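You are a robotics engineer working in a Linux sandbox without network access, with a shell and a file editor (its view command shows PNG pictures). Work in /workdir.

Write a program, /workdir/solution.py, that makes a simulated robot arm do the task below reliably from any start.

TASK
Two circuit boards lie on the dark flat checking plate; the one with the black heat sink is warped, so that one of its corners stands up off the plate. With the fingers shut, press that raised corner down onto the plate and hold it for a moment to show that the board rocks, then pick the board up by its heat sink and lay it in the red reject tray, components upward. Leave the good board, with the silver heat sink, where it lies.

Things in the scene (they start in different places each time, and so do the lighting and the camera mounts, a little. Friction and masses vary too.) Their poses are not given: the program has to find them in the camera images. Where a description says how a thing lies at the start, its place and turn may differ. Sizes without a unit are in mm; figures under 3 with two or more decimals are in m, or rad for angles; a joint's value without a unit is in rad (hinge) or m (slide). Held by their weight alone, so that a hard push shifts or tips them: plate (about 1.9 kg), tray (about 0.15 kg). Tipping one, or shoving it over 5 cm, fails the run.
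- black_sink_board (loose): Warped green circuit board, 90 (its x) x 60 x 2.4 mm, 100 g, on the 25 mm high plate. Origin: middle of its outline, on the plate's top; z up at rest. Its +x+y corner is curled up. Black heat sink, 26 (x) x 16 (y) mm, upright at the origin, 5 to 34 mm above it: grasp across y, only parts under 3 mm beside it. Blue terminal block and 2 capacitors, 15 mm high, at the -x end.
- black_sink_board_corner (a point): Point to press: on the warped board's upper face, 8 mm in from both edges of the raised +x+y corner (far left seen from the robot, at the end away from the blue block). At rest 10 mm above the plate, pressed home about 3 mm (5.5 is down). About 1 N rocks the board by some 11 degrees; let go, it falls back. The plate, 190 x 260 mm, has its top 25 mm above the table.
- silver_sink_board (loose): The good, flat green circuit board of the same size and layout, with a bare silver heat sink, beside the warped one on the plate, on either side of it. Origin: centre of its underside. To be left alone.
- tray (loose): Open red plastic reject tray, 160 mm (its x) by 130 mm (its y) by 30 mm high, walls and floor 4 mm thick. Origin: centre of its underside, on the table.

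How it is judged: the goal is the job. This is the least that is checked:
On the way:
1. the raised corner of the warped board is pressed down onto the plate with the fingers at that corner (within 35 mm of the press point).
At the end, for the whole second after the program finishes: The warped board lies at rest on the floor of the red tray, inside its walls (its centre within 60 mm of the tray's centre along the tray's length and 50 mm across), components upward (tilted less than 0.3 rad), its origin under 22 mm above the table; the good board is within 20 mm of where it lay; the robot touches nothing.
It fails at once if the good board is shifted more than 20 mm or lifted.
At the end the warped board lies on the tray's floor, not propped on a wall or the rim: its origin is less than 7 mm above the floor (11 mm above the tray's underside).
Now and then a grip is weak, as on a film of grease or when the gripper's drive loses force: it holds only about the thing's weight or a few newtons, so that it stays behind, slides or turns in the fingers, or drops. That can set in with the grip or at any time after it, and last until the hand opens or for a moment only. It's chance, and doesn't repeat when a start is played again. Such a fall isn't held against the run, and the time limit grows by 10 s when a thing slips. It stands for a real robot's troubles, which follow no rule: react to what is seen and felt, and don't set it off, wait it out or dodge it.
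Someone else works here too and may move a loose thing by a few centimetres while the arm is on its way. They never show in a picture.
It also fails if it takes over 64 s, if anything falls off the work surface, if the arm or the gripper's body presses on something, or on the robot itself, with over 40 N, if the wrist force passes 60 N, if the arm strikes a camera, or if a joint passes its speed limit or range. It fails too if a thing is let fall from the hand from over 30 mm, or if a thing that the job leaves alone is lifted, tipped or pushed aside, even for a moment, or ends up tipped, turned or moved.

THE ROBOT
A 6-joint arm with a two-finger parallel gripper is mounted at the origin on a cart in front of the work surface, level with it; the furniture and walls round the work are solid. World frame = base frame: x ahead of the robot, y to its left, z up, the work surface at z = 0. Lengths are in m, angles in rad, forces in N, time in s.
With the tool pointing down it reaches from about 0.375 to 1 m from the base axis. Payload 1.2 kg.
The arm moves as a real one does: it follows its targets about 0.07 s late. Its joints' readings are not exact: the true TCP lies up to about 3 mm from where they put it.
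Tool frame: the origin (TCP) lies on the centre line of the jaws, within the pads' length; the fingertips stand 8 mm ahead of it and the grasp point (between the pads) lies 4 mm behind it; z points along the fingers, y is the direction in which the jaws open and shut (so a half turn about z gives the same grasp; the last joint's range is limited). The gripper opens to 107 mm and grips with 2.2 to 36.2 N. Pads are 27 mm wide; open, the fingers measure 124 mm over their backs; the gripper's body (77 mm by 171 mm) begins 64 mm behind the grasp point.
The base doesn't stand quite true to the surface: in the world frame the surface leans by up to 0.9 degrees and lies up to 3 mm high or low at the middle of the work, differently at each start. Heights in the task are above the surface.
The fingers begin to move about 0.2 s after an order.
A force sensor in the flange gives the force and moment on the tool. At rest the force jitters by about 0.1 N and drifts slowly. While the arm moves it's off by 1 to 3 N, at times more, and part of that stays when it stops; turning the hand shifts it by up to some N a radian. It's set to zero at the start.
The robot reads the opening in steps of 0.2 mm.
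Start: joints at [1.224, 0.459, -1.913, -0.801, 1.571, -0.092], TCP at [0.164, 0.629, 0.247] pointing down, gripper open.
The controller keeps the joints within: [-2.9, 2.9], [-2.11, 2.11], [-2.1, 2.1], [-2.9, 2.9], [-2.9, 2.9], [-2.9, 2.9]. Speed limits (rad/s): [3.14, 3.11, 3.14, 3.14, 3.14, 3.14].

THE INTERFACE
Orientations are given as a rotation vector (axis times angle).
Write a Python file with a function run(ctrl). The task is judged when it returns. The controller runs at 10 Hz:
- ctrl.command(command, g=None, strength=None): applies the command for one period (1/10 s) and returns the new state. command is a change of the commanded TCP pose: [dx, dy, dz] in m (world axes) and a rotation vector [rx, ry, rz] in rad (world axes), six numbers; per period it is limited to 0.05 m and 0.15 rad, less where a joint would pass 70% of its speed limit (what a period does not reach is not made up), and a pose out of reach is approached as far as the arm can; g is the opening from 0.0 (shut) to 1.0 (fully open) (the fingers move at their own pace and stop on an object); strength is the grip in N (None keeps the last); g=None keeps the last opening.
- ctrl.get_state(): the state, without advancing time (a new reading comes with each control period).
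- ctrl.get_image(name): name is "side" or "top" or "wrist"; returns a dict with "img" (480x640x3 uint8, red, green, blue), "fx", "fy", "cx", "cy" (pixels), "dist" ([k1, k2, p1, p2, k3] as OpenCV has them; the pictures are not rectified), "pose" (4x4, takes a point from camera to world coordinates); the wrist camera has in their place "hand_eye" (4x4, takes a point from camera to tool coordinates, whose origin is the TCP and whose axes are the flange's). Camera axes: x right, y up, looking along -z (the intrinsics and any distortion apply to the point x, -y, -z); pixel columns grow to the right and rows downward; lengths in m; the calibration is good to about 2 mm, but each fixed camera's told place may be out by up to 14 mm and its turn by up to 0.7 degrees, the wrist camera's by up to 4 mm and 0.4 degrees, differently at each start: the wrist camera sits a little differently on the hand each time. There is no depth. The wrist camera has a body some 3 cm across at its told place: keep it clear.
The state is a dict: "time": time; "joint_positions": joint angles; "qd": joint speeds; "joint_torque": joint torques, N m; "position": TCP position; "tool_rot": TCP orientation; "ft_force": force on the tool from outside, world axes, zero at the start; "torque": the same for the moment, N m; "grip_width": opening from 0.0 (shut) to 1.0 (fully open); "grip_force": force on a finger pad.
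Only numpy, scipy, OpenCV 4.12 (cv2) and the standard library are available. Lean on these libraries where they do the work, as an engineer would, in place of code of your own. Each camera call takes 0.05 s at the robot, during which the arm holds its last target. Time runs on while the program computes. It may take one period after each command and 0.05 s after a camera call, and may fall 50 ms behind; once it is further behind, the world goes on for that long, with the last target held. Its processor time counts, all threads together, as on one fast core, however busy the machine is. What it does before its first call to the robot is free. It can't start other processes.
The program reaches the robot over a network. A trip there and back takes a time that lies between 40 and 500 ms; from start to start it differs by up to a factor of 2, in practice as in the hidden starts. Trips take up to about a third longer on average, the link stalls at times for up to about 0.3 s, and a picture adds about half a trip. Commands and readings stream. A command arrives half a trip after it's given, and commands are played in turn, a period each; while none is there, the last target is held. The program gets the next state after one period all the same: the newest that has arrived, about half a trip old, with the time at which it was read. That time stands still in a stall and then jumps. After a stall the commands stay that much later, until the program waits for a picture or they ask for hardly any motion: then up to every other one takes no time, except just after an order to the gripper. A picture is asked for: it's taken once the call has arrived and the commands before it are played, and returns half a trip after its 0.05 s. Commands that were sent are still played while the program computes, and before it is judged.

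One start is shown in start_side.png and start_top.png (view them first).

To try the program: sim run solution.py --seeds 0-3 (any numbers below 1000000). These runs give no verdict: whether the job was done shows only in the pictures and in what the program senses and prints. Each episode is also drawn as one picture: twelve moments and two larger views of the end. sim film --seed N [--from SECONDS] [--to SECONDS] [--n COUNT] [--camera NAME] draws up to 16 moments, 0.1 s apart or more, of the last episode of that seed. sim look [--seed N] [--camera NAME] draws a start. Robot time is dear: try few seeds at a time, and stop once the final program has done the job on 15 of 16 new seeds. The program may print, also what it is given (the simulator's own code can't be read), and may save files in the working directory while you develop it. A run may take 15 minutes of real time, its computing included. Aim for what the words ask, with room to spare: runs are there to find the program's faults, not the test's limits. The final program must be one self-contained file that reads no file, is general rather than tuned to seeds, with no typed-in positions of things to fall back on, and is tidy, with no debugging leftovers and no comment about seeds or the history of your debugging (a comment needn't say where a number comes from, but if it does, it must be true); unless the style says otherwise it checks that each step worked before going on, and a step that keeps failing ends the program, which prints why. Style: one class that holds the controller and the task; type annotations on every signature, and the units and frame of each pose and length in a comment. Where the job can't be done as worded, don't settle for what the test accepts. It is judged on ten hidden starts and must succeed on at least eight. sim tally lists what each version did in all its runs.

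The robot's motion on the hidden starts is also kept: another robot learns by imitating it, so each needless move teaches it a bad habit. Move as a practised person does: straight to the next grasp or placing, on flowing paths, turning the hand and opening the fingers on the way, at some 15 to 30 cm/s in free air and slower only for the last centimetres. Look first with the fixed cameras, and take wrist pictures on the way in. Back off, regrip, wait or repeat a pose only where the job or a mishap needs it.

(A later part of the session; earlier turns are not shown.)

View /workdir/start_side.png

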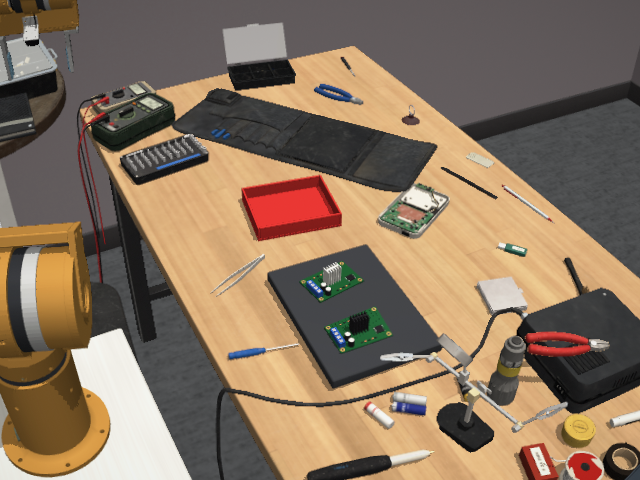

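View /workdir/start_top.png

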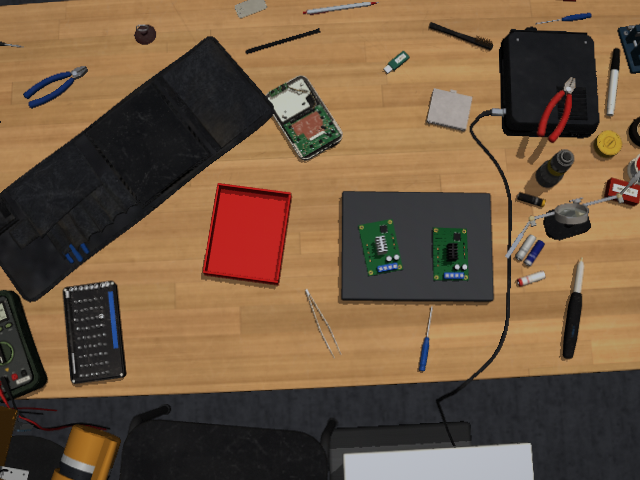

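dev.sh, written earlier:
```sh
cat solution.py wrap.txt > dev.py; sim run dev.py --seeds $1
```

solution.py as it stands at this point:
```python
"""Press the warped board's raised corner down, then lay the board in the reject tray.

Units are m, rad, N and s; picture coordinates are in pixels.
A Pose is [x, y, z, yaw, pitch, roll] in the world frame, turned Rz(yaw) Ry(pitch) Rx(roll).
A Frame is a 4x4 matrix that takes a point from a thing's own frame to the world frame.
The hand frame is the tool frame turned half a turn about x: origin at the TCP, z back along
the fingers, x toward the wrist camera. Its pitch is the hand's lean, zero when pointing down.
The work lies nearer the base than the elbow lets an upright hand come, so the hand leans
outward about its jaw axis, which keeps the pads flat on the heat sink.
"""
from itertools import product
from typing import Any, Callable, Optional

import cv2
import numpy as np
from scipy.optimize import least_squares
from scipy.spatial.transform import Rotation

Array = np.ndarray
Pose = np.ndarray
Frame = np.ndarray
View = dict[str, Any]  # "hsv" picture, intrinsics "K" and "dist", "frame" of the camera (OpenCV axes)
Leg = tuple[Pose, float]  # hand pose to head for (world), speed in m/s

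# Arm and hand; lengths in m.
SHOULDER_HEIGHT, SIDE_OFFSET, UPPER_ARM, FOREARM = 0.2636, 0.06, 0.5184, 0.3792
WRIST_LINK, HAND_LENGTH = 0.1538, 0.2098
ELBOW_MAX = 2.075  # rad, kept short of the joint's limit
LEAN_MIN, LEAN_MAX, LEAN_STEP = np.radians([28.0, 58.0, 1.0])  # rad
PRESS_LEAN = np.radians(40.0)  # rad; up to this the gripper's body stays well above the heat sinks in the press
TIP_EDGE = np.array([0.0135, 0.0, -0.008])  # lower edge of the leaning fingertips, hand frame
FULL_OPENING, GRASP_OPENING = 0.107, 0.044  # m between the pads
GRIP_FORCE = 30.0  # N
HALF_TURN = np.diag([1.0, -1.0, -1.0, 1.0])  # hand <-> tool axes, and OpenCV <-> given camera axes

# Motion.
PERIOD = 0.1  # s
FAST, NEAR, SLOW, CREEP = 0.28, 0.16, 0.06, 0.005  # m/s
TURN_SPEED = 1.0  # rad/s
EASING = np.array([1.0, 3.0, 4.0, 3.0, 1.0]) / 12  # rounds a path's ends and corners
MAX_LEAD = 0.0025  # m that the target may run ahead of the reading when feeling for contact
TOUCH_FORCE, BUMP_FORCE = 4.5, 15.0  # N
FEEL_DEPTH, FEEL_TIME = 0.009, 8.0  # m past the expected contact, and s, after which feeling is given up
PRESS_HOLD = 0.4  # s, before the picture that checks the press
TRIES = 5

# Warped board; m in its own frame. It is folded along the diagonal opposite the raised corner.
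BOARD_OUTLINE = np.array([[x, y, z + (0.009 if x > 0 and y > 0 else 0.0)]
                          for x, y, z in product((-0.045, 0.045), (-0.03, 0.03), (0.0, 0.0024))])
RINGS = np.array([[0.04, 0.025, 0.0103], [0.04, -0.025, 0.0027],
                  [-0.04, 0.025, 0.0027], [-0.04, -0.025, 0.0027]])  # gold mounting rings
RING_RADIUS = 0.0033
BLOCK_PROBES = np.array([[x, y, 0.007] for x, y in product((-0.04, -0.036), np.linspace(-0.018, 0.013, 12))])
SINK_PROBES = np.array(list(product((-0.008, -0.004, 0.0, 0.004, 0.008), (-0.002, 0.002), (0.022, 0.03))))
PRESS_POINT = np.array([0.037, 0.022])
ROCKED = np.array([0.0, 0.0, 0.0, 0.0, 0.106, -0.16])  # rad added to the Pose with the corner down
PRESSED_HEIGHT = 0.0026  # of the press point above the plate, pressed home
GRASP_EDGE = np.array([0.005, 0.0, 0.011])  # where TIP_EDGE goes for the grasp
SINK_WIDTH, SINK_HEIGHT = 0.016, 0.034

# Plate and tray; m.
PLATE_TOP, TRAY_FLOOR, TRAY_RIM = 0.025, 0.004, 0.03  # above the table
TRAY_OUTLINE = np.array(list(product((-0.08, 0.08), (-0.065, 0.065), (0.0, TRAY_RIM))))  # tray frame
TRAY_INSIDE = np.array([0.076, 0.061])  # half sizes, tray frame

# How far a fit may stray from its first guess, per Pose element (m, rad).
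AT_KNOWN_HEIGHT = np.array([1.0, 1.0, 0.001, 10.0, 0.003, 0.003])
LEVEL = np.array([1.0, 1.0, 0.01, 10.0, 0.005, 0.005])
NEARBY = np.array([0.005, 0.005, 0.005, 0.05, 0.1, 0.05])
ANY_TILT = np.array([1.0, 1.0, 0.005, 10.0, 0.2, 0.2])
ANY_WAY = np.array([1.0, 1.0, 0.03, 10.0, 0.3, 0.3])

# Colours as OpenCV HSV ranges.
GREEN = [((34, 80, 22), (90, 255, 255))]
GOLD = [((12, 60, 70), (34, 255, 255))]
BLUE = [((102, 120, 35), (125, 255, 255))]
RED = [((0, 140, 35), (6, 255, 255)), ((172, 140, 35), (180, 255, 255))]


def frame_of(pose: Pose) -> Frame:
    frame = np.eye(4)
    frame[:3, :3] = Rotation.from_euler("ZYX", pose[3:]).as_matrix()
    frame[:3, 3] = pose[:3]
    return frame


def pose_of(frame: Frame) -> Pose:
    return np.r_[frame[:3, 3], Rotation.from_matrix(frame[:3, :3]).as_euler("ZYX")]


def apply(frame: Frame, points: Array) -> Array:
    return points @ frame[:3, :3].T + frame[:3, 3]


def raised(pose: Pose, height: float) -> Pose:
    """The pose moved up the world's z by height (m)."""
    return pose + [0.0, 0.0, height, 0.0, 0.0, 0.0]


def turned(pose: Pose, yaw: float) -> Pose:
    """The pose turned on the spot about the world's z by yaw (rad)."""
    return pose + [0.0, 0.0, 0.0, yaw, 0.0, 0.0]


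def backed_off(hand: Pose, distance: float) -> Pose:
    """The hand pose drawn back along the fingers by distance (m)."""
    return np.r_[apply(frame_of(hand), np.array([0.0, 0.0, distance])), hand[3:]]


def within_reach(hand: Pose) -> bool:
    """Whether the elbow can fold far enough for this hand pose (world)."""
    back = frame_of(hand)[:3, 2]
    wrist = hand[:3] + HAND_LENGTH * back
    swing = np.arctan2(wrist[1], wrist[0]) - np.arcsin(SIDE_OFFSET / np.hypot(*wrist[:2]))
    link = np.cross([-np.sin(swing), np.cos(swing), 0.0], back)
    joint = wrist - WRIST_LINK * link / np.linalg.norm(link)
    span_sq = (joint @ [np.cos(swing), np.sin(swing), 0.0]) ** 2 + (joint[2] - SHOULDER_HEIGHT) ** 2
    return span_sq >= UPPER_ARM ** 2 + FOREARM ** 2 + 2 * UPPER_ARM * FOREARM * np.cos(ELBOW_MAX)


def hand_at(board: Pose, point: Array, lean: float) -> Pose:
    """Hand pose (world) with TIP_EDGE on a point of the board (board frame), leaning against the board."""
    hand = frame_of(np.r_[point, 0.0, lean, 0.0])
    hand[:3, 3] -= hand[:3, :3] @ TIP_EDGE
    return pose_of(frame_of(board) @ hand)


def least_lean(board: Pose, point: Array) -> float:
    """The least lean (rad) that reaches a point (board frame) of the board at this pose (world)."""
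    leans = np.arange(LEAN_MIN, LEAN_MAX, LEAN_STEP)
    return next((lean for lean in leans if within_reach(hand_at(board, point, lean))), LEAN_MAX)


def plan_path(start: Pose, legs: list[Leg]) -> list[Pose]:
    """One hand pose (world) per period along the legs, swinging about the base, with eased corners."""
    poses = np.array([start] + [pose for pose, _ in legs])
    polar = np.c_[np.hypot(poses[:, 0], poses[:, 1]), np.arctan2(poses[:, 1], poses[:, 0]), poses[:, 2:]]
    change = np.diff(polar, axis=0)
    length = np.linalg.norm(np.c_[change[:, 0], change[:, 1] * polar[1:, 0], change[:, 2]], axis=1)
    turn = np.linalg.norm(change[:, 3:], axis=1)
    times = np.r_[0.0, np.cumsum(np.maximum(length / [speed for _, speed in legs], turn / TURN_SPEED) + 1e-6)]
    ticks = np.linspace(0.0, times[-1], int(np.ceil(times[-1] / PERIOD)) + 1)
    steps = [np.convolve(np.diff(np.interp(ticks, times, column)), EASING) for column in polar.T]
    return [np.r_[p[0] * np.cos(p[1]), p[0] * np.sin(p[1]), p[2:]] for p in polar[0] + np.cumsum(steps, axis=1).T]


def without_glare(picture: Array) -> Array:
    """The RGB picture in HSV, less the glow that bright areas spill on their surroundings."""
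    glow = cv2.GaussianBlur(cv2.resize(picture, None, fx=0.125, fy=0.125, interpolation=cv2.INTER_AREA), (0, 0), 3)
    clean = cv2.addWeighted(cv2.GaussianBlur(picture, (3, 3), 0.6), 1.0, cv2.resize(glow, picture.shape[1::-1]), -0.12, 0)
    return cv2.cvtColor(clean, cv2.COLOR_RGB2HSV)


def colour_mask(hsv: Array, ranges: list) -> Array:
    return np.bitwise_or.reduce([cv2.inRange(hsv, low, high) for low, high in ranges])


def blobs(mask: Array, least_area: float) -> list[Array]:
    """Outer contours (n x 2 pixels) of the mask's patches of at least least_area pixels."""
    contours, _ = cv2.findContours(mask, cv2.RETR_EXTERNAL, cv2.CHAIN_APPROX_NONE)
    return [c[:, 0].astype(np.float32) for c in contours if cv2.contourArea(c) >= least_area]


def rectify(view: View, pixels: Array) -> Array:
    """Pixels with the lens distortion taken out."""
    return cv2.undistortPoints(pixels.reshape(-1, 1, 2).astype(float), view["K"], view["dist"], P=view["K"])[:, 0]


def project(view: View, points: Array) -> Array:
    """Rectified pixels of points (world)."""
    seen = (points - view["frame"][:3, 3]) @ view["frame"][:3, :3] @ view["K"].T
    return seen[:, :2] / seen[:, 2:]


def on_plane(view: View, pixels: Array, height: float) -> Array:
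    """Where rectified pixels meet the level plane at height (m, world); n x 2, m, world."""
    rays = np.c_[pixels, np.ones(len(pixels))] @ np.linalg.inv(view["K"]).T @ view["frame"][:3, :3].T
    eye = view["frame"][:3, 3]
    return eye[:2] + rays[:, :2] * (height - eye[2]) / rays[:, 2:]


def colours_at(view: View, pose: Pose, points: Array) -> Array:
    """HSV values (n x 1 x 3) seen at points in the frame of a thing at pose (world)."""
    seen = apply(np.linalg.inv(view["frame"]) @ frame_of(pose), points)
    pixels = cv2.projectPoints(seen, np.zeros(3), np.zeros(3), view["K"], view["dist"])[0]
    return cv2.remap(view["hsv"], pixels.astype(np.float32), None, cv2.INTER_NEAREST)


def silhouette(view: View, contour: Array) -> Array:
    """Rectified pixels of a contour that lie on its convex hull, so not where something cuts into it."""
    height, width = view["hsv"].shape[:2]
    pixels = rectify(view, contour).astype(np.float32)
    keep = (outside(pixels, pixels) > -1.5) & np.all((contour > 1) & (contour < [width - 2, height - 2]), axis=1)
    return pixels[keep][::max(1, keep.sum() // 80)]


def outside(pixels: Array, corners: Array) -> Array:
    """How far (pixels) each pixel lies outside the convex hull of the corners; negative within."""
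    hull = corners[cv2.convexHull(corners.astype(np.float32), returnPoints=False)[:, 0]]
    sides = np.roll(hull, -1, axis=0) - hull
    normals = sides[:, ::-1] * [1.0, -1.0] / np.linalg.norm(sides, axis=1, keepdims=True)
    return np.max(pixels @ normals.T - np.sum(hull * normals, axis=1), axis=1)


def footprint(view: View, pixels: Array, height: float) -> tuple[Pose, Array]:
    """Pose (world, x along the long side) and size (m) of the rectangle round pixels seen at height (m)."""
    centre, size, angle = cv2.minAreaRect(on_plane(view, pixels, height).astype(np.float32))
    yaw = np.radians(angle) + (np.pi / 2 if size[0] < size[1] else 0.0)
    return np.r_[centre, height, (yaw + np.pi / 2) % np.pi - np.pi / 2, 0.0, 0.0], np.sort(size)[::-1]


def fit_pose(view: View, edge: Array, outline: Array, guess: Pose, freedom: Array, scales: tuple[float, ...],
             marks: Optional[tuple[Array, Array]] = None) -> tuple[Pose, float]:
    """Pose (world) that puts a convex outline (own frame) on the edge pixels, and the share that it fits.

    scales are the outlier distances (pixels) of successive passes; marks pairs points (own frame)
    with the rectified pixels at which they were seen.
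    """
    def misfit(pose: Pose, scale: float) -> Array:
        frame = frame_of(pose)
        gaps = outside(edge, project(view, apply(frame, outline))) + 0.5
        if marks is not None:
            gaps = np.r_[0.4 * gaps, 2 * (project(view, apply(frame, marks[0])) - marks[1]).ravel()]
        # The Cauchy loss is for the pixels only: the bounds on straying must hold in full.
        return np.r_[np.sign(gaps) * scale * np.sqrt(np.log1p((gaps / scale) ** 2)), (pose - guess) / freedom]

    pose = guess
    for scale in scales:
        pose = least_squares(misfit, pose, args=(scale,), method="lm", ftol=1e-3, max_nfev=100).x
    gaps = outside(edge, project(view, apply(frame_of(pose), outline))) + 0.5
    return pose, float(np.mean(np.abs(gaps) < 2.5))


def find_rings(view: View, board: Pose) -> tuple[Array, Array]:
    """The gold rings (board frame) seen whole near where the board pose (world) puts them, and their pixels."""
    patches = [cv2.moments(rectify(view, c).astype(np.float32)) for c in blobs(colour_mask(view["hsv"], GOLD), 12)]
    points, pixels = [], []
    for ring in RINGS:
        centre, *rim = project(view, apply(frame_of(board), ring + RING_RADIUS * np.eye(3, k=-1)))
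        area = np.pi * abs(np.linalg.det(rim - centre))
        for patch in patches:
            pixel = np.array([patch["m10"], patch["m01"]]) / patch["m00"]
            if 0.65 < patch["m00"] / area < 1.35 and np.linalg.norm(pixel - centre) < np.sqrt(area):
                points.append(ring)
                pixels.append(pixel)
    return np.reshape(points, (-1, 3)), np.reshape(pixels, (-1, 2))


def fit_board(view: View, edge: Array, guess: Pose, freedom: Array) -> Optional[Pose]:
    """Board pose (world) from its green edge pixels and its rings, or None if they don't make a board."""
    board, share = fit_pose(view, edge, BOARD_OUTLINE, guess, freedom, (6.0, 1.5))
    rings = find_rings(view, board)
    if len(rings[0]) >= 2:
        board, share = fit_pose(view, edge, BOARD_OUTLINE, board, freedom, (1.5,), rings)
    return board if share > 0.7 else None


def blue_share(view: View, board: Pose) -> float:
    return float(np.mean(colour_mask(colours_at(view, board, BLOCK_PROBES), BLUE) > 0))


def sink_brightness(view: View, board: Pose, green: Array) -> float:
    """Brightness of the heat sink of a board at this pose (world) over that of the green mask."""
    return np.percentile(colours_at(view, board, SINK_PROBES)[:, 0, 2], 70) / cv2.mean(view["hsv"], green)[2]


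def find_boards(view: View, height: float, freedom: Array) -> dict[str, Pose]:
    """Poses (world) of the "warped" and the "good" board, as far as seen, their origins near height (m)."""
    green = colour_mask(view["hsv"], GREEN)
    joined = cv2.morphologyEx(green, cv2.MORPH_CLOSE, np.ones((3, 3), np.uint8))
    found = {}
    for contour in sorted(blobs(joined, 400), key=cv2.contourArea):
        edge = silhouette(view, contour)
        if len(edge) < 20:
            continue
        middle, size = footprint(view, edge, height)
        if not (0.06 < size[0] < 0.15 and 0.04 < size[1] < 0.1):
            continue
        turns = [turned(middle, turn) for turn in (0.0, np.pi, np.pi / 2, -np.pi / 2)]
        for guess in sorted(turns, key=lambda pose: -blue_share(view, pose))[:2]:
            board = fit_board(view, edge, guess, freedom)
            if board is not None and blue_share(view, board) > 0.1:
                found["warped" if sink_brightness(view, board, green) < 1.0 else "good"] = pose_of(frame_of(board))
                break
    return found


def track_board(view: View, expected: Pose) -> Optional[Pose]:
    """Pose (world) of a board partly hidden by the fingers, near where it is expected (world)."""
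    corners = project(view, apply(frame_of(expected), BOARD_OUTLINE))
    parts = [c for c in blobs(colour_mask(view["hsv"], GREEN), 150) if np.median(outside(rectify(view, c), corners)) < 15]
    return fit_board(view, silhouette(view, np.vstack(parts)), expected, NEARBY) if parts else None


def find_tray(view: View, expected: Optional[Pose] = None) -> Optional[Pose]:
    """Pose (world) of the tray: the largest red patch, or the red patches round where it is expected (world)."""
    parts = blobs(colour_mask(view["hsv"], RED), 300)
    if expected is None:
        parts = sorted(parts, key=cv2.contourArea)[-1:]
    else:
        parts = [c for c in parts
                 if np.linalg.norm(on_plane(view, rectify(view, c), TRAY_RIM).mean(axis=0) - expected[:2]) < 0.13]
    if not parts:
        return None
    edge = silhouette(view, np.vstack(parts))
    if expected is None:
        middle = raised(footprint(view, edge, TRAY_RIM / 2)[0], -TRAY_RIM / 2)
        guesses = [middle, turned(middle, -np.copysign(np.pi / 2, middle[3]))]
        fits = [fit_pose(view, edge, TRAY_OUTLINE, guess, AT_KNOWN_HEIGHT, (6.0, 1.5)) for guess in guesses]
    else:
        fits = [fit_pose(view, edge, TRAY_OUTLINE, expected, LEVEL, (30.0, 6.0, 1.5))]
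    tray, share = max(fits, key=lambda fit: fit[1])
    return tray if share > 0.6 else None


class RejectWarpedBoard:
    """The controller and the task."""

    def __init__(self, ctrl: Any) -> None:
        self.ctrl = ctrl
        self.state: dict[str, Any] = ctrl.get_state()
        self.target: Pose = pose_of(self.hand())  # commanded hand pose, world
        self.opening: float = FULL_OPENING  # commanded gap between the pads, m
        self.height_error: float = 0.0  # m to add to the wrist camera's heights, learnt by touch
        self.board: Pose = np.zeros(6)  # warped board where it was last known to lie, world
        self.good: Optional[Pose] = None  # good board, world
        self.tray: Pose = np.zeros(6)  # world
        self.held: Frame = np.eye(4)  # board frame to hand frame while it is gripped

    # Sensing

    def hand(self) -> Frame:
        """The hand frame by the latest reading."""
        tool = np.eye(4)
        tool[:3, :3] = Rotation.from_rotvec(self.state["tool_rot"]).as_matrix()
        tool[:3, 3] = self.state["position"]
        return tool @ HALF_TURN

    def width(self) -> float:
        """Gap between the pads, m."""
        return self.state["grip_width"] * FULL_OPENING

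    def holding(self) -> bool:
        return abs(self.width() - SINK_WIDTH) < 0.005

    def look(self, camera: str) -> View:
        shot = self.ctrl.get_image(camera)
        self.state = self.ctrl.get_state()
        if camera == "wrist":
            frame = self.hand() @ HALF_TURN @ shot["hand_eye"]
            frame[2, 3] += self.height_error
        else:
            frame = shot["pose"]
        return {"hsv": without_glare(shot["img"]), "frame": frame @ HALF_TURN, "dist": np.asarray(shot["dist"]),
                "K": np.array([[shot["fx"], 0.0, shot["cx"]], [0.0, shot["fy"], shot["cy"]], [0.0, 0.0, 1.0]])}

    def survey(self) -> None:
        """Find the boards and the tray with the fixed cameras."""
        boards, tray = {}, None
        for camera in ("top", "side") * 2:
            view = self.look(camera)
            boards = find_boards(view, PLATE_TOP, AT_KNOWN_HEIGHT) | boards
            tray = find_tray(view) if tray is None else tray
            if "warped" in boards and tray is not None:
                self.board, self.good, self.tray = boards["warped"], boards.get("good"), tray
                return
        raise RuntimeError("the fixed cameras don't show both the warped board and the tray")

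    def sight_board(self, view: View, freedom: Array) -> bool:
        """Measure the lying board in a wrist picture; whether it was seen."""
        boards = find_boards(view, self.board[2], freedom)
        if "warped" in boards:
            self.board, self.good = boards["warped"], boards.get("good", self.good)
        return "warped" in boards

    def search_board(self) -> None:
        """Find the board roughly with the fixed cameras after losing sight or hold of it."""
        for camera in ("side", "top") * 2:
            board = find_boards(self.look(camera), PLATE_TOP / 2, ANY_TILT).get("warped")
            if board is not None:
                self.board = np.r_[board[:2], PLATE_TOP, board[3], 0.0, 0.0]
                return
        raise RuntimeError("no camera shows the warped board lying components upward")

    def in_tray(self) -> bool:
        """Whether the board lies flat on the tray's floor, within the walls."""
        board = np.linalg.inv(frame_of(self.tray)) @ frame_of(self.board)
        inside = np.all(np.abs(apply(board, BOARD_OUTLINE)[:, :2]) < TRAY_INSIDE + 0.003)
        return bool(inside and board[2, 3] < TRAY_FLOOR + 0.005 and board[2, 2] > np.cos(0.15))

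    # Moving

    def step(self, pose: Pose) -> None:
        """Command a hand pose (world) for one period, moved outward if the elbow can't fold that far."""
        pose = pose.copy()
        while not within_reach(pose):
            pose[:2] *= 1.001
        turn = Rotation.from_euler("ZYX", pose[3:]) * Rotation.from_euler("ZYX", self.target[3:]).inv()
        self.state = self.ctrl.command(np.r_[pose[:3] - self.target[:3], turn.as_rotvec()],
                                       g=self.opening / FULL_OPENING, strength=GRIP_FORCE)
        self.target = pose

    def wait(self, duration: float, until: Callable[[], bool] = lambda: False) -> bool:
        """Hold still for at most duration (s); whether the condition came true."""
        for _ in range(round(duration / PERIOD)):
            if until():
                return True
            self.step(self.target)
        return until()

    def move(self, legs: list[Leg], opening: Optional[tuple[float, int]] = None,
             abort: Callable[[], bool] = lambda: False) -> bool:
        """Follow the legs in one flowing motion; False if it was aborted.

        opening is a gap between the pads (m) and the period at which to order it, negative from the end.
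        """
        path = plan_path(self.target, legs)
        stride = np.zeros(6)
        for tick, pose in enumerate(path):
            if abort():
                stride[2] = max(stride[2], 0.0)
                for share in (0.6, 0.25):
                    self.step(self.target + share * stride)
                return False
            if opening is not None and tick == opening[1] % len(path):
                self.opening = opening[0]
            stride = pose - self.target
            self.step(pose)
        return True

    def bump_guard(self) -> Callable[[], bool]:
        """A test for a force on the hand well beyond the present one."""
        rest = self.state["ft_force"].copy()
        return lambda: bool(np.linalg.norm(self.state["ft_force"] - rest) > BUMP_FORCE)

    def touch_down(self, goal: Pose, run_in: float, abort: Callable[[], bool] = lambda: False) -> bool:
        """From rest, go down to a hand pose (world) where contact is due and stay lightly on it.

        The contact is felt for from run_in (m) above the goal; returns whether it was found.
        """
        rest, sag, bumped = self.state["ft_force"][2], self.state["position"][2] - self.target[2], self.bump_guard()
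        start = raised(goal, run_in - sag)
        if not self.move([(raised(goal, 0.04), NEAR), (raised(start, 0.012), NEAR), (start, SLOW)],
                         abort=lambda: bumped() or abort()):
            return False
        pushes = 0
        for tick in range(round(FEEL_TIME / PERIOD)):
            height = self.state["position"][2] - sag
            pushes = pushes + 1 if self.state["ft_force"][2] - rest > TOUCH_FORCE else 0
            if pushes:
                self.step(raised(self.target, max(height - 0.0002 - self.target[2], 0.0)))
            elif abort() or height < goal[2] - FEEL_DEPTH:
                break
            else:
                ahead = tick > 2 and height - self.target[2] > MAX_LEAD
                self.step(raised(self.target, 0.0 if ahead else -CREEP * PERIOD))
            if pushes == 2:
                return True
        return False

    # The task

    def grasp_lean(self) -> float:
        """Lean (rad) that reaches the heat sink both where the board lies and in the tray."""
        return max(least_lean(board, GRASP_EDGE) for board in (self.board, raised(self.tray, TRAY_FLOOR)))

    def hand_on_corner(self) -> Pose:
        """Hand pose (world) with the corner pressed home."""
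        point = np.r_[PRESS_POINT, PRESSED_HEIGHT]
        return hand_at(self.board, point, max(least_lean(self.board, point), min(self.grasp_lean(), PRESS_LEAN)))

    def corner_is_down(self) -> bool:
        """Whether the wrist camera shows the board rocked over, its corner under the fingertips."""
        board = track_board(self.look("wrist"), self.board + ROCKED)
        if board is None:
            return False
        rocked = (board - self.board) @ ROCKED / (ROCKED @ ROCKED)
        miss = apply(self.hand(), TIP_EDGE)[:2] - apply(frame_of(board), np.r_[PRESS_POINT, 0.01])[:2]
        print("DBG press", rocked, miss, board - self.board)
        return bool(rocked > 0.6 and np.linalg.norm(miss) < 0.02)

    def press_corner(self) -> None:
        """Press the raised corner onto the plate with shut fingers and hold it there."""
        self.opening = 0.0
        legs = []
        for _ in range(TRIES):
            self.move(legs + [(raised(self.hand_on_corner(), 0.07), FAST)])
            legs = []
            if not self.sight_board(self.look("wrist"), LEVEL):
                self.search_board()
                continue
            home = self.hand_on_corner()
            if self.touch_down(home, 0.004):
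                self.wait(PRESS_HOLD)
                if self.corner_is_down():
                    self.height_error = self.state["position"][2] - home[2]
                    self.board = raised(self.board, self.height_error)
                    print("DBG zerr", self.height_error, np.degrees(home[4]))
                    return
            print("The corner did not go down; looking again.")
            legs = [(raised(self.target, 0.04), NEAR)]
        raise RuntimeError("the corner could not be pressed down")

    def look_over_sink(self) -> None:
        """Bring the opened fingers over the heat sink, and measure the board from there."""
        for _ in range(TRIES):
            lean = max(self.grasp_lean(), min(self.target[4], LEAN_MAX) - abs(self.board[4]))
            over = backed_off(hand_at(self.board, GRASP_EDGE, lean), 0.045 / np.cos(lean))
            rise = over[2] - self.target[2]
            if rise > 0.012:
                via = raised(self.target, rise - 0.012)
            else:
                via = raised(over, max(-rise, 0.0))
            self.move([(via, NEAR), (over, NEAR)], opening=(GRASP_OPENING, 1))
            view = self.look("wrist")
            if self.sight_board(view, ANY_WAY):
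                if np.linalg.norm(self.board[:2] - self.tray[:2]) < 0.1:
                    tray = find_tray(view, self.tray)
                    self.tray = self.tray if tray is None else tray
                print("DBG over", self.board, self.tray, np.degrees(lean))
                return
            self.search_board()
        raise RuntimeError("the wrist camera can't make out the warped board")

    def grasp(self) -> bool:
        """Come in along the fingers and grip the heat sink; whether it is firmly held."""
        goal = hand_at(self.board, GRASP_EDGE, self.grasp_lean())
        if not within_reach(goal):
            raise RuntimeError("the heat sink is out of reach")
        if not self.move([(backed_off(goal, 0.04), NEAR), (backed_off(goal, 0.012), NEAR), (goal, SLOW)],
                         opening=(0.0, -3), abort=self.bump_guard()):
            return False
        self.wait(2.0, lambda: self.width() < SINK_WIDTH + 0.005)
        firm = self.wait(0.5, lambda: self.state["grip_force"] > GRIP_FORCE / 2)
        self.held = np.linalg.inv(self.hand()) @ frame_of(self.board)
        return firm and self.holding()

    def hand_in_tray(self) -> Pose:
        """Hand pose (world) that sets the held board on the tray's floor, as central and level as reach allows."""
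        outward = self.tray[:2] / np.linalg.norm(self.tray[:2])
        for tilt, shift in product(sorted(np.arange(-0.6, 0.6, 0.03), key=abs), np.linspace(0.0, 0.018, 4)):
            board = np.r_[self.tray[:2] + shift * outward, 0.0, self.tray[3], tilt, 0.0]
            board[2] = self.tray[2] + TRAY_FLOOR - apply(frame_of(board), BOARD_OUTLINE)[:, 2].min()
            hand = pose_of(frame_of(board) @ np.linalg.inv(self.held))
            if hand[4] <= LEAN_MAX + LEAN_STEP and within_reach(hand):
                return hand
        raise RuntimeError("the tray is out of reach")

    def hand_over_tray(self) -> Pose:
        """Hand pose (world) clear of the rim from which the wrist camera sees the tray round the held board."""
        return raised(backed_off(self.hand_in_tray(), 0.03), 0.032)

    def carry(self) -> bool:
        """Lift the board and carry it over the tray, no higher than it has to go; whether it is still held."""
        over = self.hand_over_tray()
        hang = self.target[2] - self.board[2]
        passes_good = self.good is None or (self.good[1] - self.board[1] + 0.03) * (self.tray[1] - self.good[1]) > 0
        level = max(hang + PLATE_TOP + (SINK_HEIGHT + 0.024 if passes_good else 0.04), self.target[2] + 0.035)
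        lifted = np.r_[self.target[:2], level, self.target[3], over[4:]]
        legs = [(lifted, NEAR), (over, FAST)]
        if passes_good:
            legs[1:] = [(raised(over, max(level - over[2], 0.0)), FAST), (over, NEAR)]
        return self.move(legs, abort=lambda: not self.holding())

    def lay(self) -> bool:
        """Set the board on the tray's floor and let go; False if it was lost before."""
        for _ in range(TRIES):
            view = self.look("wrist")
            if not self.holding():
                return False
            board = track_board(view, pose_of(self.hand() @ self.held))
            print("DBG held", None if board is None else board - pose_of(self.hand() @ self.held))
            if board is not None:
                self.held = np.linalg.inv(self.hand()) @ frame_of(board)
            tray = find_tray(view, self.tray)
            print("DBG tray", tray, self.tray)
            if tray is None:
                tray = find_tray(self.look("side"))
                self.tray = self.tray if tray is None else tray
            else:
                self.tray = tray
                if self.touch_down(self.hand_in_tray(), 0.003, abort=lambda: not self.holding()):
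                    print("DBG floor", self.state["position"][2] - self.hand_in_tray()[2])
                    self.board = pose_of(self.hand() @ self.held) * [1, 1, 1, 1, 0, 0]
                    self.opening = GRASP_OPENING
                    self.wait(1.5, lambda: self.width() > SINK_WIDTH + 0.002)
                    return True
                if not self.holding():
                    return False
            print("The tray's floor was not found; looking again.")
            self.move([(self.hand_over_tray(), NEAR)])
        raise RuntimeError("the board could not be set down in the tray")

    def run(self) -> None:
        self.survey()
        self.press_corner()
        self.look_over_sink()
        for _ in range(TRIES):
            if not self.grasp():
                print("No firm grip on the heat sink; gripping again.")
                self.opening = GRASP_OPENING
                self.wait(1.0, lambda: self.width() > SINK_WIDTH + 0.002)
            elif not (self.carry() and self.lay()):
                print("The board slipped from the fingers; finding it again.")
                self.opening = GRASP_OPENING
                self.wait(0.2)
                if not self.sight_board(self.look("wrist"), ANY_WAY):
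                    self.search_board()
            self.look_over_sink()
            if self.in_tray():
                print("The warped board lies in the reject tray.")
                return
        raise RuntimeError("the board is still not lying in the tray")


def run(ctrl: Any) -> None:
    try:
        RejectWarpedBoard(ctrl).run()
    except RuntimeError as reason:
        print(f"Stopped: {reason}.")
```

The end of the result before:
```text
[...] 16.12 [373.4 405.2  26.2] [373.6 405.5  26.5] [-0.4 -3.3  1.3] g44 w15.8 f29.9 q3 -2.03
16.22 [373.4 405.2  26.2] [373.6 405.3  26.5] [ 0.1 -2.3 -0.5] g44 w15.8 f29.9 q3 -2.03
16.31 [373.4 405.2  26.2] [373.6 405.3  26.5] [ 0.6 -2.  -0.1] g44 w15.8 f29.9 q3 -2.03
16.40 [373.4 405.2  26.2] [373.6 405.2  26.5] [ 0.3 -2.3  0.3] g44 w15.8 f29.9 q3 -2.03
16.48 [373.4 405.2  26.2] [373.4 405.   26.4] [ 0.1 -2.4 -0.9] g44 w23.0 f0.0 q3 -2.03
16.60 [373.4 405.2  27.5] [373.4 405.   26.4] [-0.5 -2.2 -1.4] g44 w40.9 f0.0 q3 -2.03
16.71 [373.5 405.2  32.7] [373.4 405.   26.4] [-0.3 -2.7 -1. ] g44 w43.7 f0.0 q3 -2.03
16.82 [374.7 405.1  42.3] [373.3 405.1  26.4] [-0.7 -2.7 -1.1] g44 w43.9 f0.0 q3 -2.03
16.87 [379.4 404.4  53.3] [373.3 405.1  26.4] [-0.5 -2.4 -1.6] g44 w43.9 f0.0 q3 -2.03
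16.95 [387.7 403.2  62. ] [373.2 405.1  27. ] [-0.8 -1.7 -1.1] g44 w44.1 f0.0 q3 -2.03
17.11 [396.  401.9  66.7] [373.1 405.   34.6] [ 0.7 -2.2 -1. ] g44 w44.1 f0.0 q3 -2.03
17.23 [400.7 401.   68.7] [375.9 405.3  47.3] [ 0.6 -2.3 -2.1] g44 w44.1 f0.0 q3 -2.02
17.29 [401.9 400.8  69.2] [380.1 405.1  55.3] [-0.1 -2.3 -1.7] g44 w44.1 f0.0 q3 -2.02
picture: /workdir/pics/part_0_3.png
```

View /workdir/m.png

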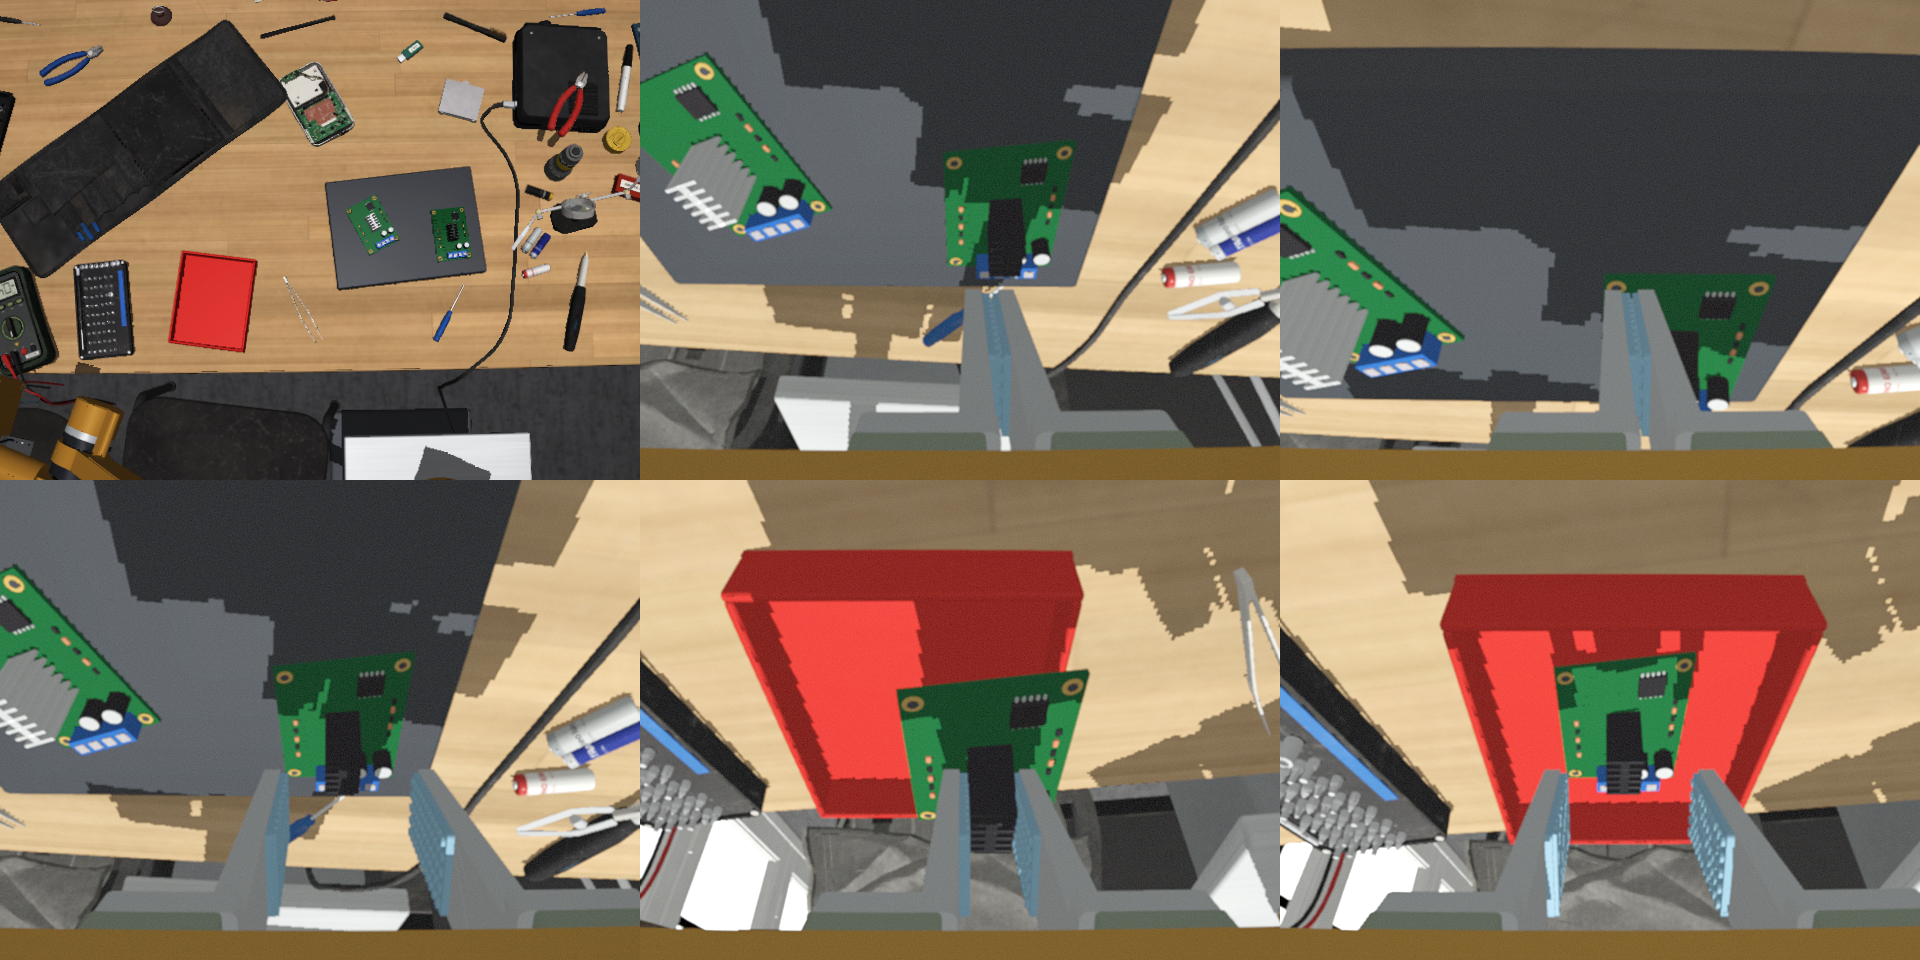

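```bash
cd /workdir; python - <<'E'
s=open('solution.py').read()
def rep(a,b):
    global s
    assert a in s,a
    s=s.replace(a,b)
rep('''            lean = max(self.grasp_lean(), min(self.target[4], LEAN_MAX) - abs(self.board[4]))
            over = backed_off(hand_at(self.board, GRASP_EDGE, lean), 0.045 / np.cos(lean))
            rise = over[2] - self.target[2]
            if rise > 0.012:
                via = raised(self.target, rise - 0.012)
            else:
                via = raised(over, max(-rise, 0.0))
''','''            lean = max(self.grasp_lean(), min(self.target[4], LEAN_MAX) - abs(self.board[4]))
            over = raised(hand_at(self.board, GRASP_EDGE, lean), 0.055)
            rise = over[2] - self.target[2]
            via = raised(self.target, max(rise - 0.02, 0.0)) if rise > 0 else raised(over, -rise)
''')
rep('''        goal = hand_at(self.board, GRASP_EDGE, self.grasp_lean())
''','''        lean = self.grasp_lean()
        above, near, goal = (hand_at(self.board, GRASP_EDGE + [0.0, 0.0, up], lean) for up in (0.04, 0.012, 0.0))
''')
rep('''[(backed_off(goal, 0.04), NEAR), (backed_off(goal, 0.012), NEAR), (goal, SLOW)],
                         opening''','''[(above, NEAR), (near, NEAR), (goal, SLOW)], opening''')
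rep("Come in along the fingers and grip","Come down and grip")
open('solution.py','w').write(s)
E
sh dev.sh 6-17 | grep -v drawn
```

```text
seed 6: ran (19.14 s, 0.25 s of it while the program computed)
  peaks (forces smoothed over 0.04 s; joint_speed as a share of its limit): {'wrist_N': 20.14, 'joint_speed': 0.18}
  printed:
    DBG press 1.0068341360009834 [ 0.0001 -0.0017] [-0.0004  0.001   0.0002 -0.0125  0.1264 -0.148 ]
    DBG zerr -0.00440867142213916 28.35603670291894
    DBG over [0.5173 0.0549 0.0262 0.3919 0.0085 0.0036] [ 0.5081  0.4035 -0.0005 -0.0622 -0.0001  0.0002] 28.0
    DBG held [-0.0013 -0.0014 -0.0021 -0.0116 -0.0004  0.0133]
    DBG tray [ 0.5124  0.4055 -0.0008 -0.0699  0.0081  0.0007] [ 0.5081  0.4035 -0.0005 -0.0622 -0.0001  0.0002]
    DBG floor 0.0012186499212340496
    DBG over [ 0.512   0.4061  0.0036 -0.0621  0.0187  0.0147] [ 0.5115  0.4051 -0.0001 -0.0701  0.0118  0.0009] 28.0
    The warped board lies in the reject tray.
    log e63adc
seed 7: ran (16.39 s, 0.21 s of it while the program computed)
  peaks (forces smoothed over 0.04 s; joint_speed as a share of its limit): {'wrist_N': 22.86, 'joint_speed': 0.16}
  printed:
    DBG press 0.8950392350980625 [ 0.0019 -0.0008] [-0.001  -0.0016 -0.0037  0.0351  0.0425 -0.1779]
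    DBG zerr -0.002007859564427339 39.981703071676115
    DBG over [ 0.5075  0.0841  0.0247  0.0053 -0.0033  0.0115] [ 0.3614  0.3066 -0.0004  0.137  -0.0002  0.0003] 41.00000000000002
    DBG held [-0.0012  0.0008 -0.0012  0.004   0.0004  0.0068]
    DBG tray [ 0.3607  0.3092 -0.0003  0.1308 -0.0004  0.0071] [ 0.3614  0.3066 -0.0004  0.137  -0.0002  0.0003]
    DBG floor 9.143038563850375e-05
    DBG over [0.3599 0.3092 0.0034 0.1312 0.0022 0.0217] [0.3607 0.3086 0.     0.1288 0.0014 0.0085] 41.00000000000002
    The warped board lies in the reject tray.
    log 51e8ca
seed 8: ran (18.99 s, 0.12 s of it while the program computed)
  peaks (forces smoothed over 0.04 s; joint_speed as a share of its limit): {'wrist_N': 17.96, 'joint_speed': 0.18}; upsets: ['tray was moved 16 mm at 1.9 s']
  printed:
    DBG press 0.9579870598206486 [ 0.0013 -0.0023] [-0.0009 -0.0004 -0.0036  0.0342  0.0362 -0.1966]
    DBG zerr -0.002664396806267781 34.29011076692212
    DBG over [ 0.4807  0.106   0.0243 -0.1877  0.004  -0.0127] [ 0.442   0.4192 -0.0003 -0.0565  0.0001 -0.    ] 34.00000000000001
    DBG held [-0.002   0.0013 -0.0022  0.001   0.0002  0.0062]
    DBG tray [ 0.452   0.4407 -0.003  -0.0565  0.0053 -0.0012] [ 0.442   0.4192 -0.0003 -0.0565  0.0001 -0.    ]
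    DBG floor 0.0001349328231981181
    DBG over [ 0.4518  0.4402  0.0009 -0.0592  0.0173  0.0039] [ 0.4509  0.4401 -0.0028 -0.0556  0.0073 -0.0036] 33.86724155570434
    The warped board lies in the reject tray.
    log 3485ba
seed 9: ran (18.55 s, 0.25 s of it while the program computed)
  peaks (forces smoothed over 0.04 s; joint_speed as a share of its limit): {'wrist_N': 17.86, 'joint_speed': 0.16}; upsets: ['tray was moved 22 mm at 1.9 s']
  printed:
    DBG press 1.0257611637483726 [ 0.0006 -0.0009] [-0.0013  0.0005 -0.0001 -0.0129  0.1271 -0.152 ]
    DBG zerr -0.002757224481799339 27.92523708760641
    DBG over [ 0.5223  0.0439  0.0237 -0.1665  0.0016 -0.01  ] [ 0.443   0.3969 -0.0007  0.1612 -0.      0.0006] 28.0
    DBG held [-0.0018 -0.002  -0.0024 -0.0072  0.0023  0.0136]
    DBG tray [ 0.4112  0.3791 -0.0051  0.1671  0.0021 -0.005 ] [ 0.443   0.3969 -0.0007  0.1612 -0.      0.0006]
    DBG floor 0.0006596500253083053
    DBG over [ 0.4105  0.379  -0.0019  0.176   0.0093  0.0009] [ 0.4116  0.3792 -0.004   0.1671  0.0052 -0.0055] 28.0
    The warped board lies in the reject tray.
    log cb23a1
seed 10: ran (18.43 s, 0.11 s of it while the program computed)
  peaks (forces smoothed over 0.04 s; joint_speed as a share of its limit): {'wrist_N': 18.65, 'joint_speed': 0.17}
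  printed:
    DBG press 0.8954759614911979 [ 0.0018 -0.0008] [-0.001  -0.0016 -0.0046  0.0338  0.03   -0.1863]
    DBG zerr -0.0008321445283911155 30.364074498317194
    DBG over [ 0.5055 -0.0292  0.0248 -0.0776  0.0074  0.007 ] [ 0.4968  0.4297 -0.0005  0.1313 -0.      0.0003] 30.000000000000004
    DBG held [-0.0017  0.0021 -0.0018  0.0067  0.007   0.0139]
    DBG tray [0.4958 0.4275 0.     0.1357 0.006  0.0055] [ 0.4968  0.4297 -0.0005  0.1313 -0.      0.0003]
    DBG floor 0.0005854853765390952
    DBG over [0.495  0.428  0.0043 0.1283 0.0164 0.0227] [0.495  0.4271 0.0005 0.1353 0.0097 0.0067] 29.453645916854743
    The warped board lies in the reject tray.
    log c4f831
seed 11: ran (16.51 s, 0.13 s of it while the program computed)
  peaks (forces smoothed over 0.04 s; joint_speed as a share of its limit): {'wrist_N': 17.73, 'joint_speed': 0.18}
  printed:
    DBG press 0.9924686558065081 [-0.0008 -0.0013] [ 0.0003  0.0007 -0.     -0.0037  0.1031 -0.1602]
    DBG zerr -0.0018162580856550536 34.70780546691624
    DBG over [ 0.4908  0.0852  0.0228 -0.3474 -0.0096 -0.0127] [ 0.352   0.4119 -0.0008 -0.1475 -0.0005  0.0003] 35.000000000000014
    DBG held [-0.0012 -0.001  -0.0013 -0.0062  0.0018  0.0141]
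    DBG tray [ 0.3682  0.4135 -0.0068 -0.1483 -0.0048 -0.0052] [ 0.352   0.4119 -0.0008 -0.1475 -0.0005  0.0003]
    DBG floor 0.0009019093987111017
    DBG over [ 0.3676  0.4132 -0.0024 -0.1509  0.0004  0.0008] [ 0.3681  0.4125 -0.0062 -0.1484 -0.0029 -0.0057] 34.794341234862706
    The warped board lies in the reject tray.
    log 3a5188
seed 12: ran (16.73 s, 0.17 s of it while the program computed)
  peaks (forces smoothed over 0.04 s; joint_speed as a share of its limit): {'wrist_N': 15.18, 'joint_speed': 0.17}
  printed:
    DBG press 0.9310629035161497 [ 0.0006 -0.0026] [ 0.0008  0.0004 -0.0022  0.0318  0.0484 -0.1823]
    DBG zerr -0.002060279629297612 36.57759187552404
    DBG over [ 0.4767  0.04    0.0275  0.2134 -0.0104 -0.0118] [ 0.4178  0.4181 -0.0009 -0.1594 -0.0003  0.0002] 37.000000000000014
    DBG held [-0.0018  0.0005 -0.0016  0.0011  0.0118  0.0035]
    DBG tray [ 0.4198  0.41   -0.0031 -0.1619 -0.0064 -0.0061] [ 0.4178  0.4181 -0.0009 -0.1594 -0.0003  0.0002]
    DBG floor 0.0006596271074284718
    DBG over [ 0.42    0.4103  0.0011 -0.1679 -0.0044  0.0039] [ 0.42    0.4087 -0.0027 -0.1587 -0.0099 -0.0066] 36.19670362282103
    The warped board lies in the reject tray.
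    log c28f68
seed 13: ran (18.67 s, 0.28 s of it while the program computed)
  peaks (forces smoothed over 0.04 s; joint_speed as a share of its limit): {'wrist_N': 14.03, 'joint_speed': 0.14}; upsets: ['tray was moved 32 mm at 1.6 s']
  printed:
    DBG press 1.0190485691699998 [ 0.0008 -0.0008] [-0.0015  0.0004 -0.0001 -0.0153  0.1328 -0.1466]
    DBG zerr -0.003221272183723027 27.94734223368277
    DBG over [ 0.5794  0.1143  0.0235  0.0591  0.0017 -0.0028] [ 0.5105  0.4318  0.      0.0531 -0.0001  0.0001] 28.0
    DBG held [-0.002  -0.0022 -0.0021 -0.0066  0.0061  0.0116]
    DBG tray [ 0.481   0.3933 -0.0012  0.0541  0.0068 -0.003 ] [ 0.5105  0.4318  0.      0.0531 -0.0001  0.0001]
    DBG floor -0.0005260440045061106
    DBG over [0.4811 0.3932 0.0017 0.0546 0.015  0.0195] [ 0.4814  0.3927 -0.0014  0.0541  0.0076 -0.0007] 28.0
    The warped board lies in the reject tray.
    log c9b1ce
seed 14: ran (17.9 s, 0.17 s of it while the program computed)
  peaks (forces smoothed over 0.04 s; joint_speed as a share of its limit): {'wrist_N': 18.27, 'joint_speed': 0.15}
  printed:
    DBG press 0.8913421222155347 [ 0.0016 -0.0005] [-0.0004 -0.0019 -0.0042  0.0369  0.0206 -0.1916]
    DBG zerr -0.0022902290169054124 27.592375969752258
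    DBG over [ 0.5338  0.1904  0.0256 -0.1158 -0.0138 -0.0011] [ 0.4425  0.4087 -0.0005  0.0964  0.0001  0.0003] 28.0
    DBG held [-0.0023 -0.0013 -0.0023 -0.0078  0.0092 -0.0016]
    DBG tray [ 0.4477  0.3942 -0.0034  0.0806 -0.0061 -0.0025] [ 0.4425  0.4087 -0.0005  0.0964  0.0001  0.0003]
    DBG floor -0.00019631926920613343
    DBG over [ 0.4479  0.3941 -0.0009  0.084  -0.0207  0.011 ] [ 0.4474  0.3934 -0.0033  0.0818 -0.0077 -0.0039] 28.0
    The warped board lies in the reject tray.
    log af08e9
seed 15: ran (18.35 s, 0.16 s of it while the program computed)
  peaks (forces smoothed over 0.04 s; joint_speed as a share of its limit): {'wrist_N': 25.11, 'joint_speed': 0.16}
  printed:
    DBG press 0.8878950916164986 [ 0.0018 -0.0028] [-0.0022  0.0003 -0.0032  0.0373  0.0494 -0.1717]
    DBG zerr -0.002068484547032415 40.43817607814905
    DBG over [ 0.5907  0.0729  0.0218 -0.4737  0.0096  0.0122] [ 0.372   0.2817 -0.0006 -0.06   -0.0003  0.0004] 46.00000000000003
    DBG held [-0.0015  0.0037 -0.0017  0.0113 -0.0022  0.0019]
    DBG tray [ 0.3757  0.2788 -0.0038 -0.0628  0.0058  0.0061] [ 0.372   0.2817 -0.0006 -0.06   -0.0003  0.0004]
    DBG floor -3.377033674112004e-05
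    DBG over [ 0.3747  0.2788 -0.     -0.0655  0.011   0.0239] [ 0.3758  0.2785 -0.0034 -0.0651  0.0097  0.004 ] 46.03215991551877
    The warped board lies in the reject tray.
    log ac2e9a
seed 16: ran (17.42 s, 0.19 s of it while the program computed)
  peaks (forces smoothed over 0.04 s; joint_speed as a share of its limit): {'wrist_N': 18.78, 'joint_speed': 0.34}; upsets: ['tray was moved 20 mm at 1.6 s']
  printed:
    DBG press 0.9680182212409056 [0.0022 0.0004] [ 0.0005 -0.0015 -0.0049  0.0327  0.0247 -0.2065]
    DBG zerr -0.004585443801546005 28.247236687004403
    DBG over [ 0.519   0.2257  0.0272  0.8708  0.0056 -0.0078] [ 0.4331  0.404  -0.0005  0.1415  0.      0.0004] 28.0
    DBG held [-0.0033 -0.0005 -0.0024  0.0016  0.0485  0.0152]
    DBG tray [ 0.4605  0.4122 -0.0022  0.1314  0.0004 -0.0053] [ 0.4331  0.404  -0.0005  0.1415  0.      0.0004]
    DBG floor 0.0029576519468141917
    DBG over [ 0.4615  0.4124  0.0005  0.1413  0.0046 -0.0353] [ 0.4612  0.4109 -0.0013  0.1382  0.0067 -0.0079] 28.0
    The warped board lies in the reject tray.
    log 698fef
seed 17: ran (17.31 s, 0.14 s of it while the program computed)
  peaks (forces smoothed over 0.04 s; joint_speed as a share of its limit): {'wrist_N': 19.25, 'joint_speed': 0.19}
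  printed:
    DBG press 0.8969948704497098 [ 0.0016 -0.0008] [-0.0015 -0.0016 -0.0038  0.0331  0.0431 -0.178 ]
    DBG zerr -0.0016647615823333073 35.992864906106824
    DBG over [ 0.4792  0.1068  0.0249 -0.2779 -0.0027  0.0048] [ 0.4259  0.3317 -0.0006  0.0415 -0.0002  0.0006] 36.000000000000014
    DBG held [-0.0014  0.0004 -0.0018 -0.0042 -0.0034  0.0077]
    DBG tray [ 0.4451  0.3239  0.0002  0.0428 -0.0033  0.0006] [ 0.4259  0.3317 -0.0006  0.0415 -0.0002  0.0006]
    DBG floor 0.00018330610055926344
    DBG over [0.4448 0.3236 0.0042 0.0392 0.0047 0.0193] [ 0.4448  0.3233  0.0007  0.0418 -0.0043  0.0041] 36.07835592044225
    The warped board lies in the reject tray.
    log ff930d
12 run
```

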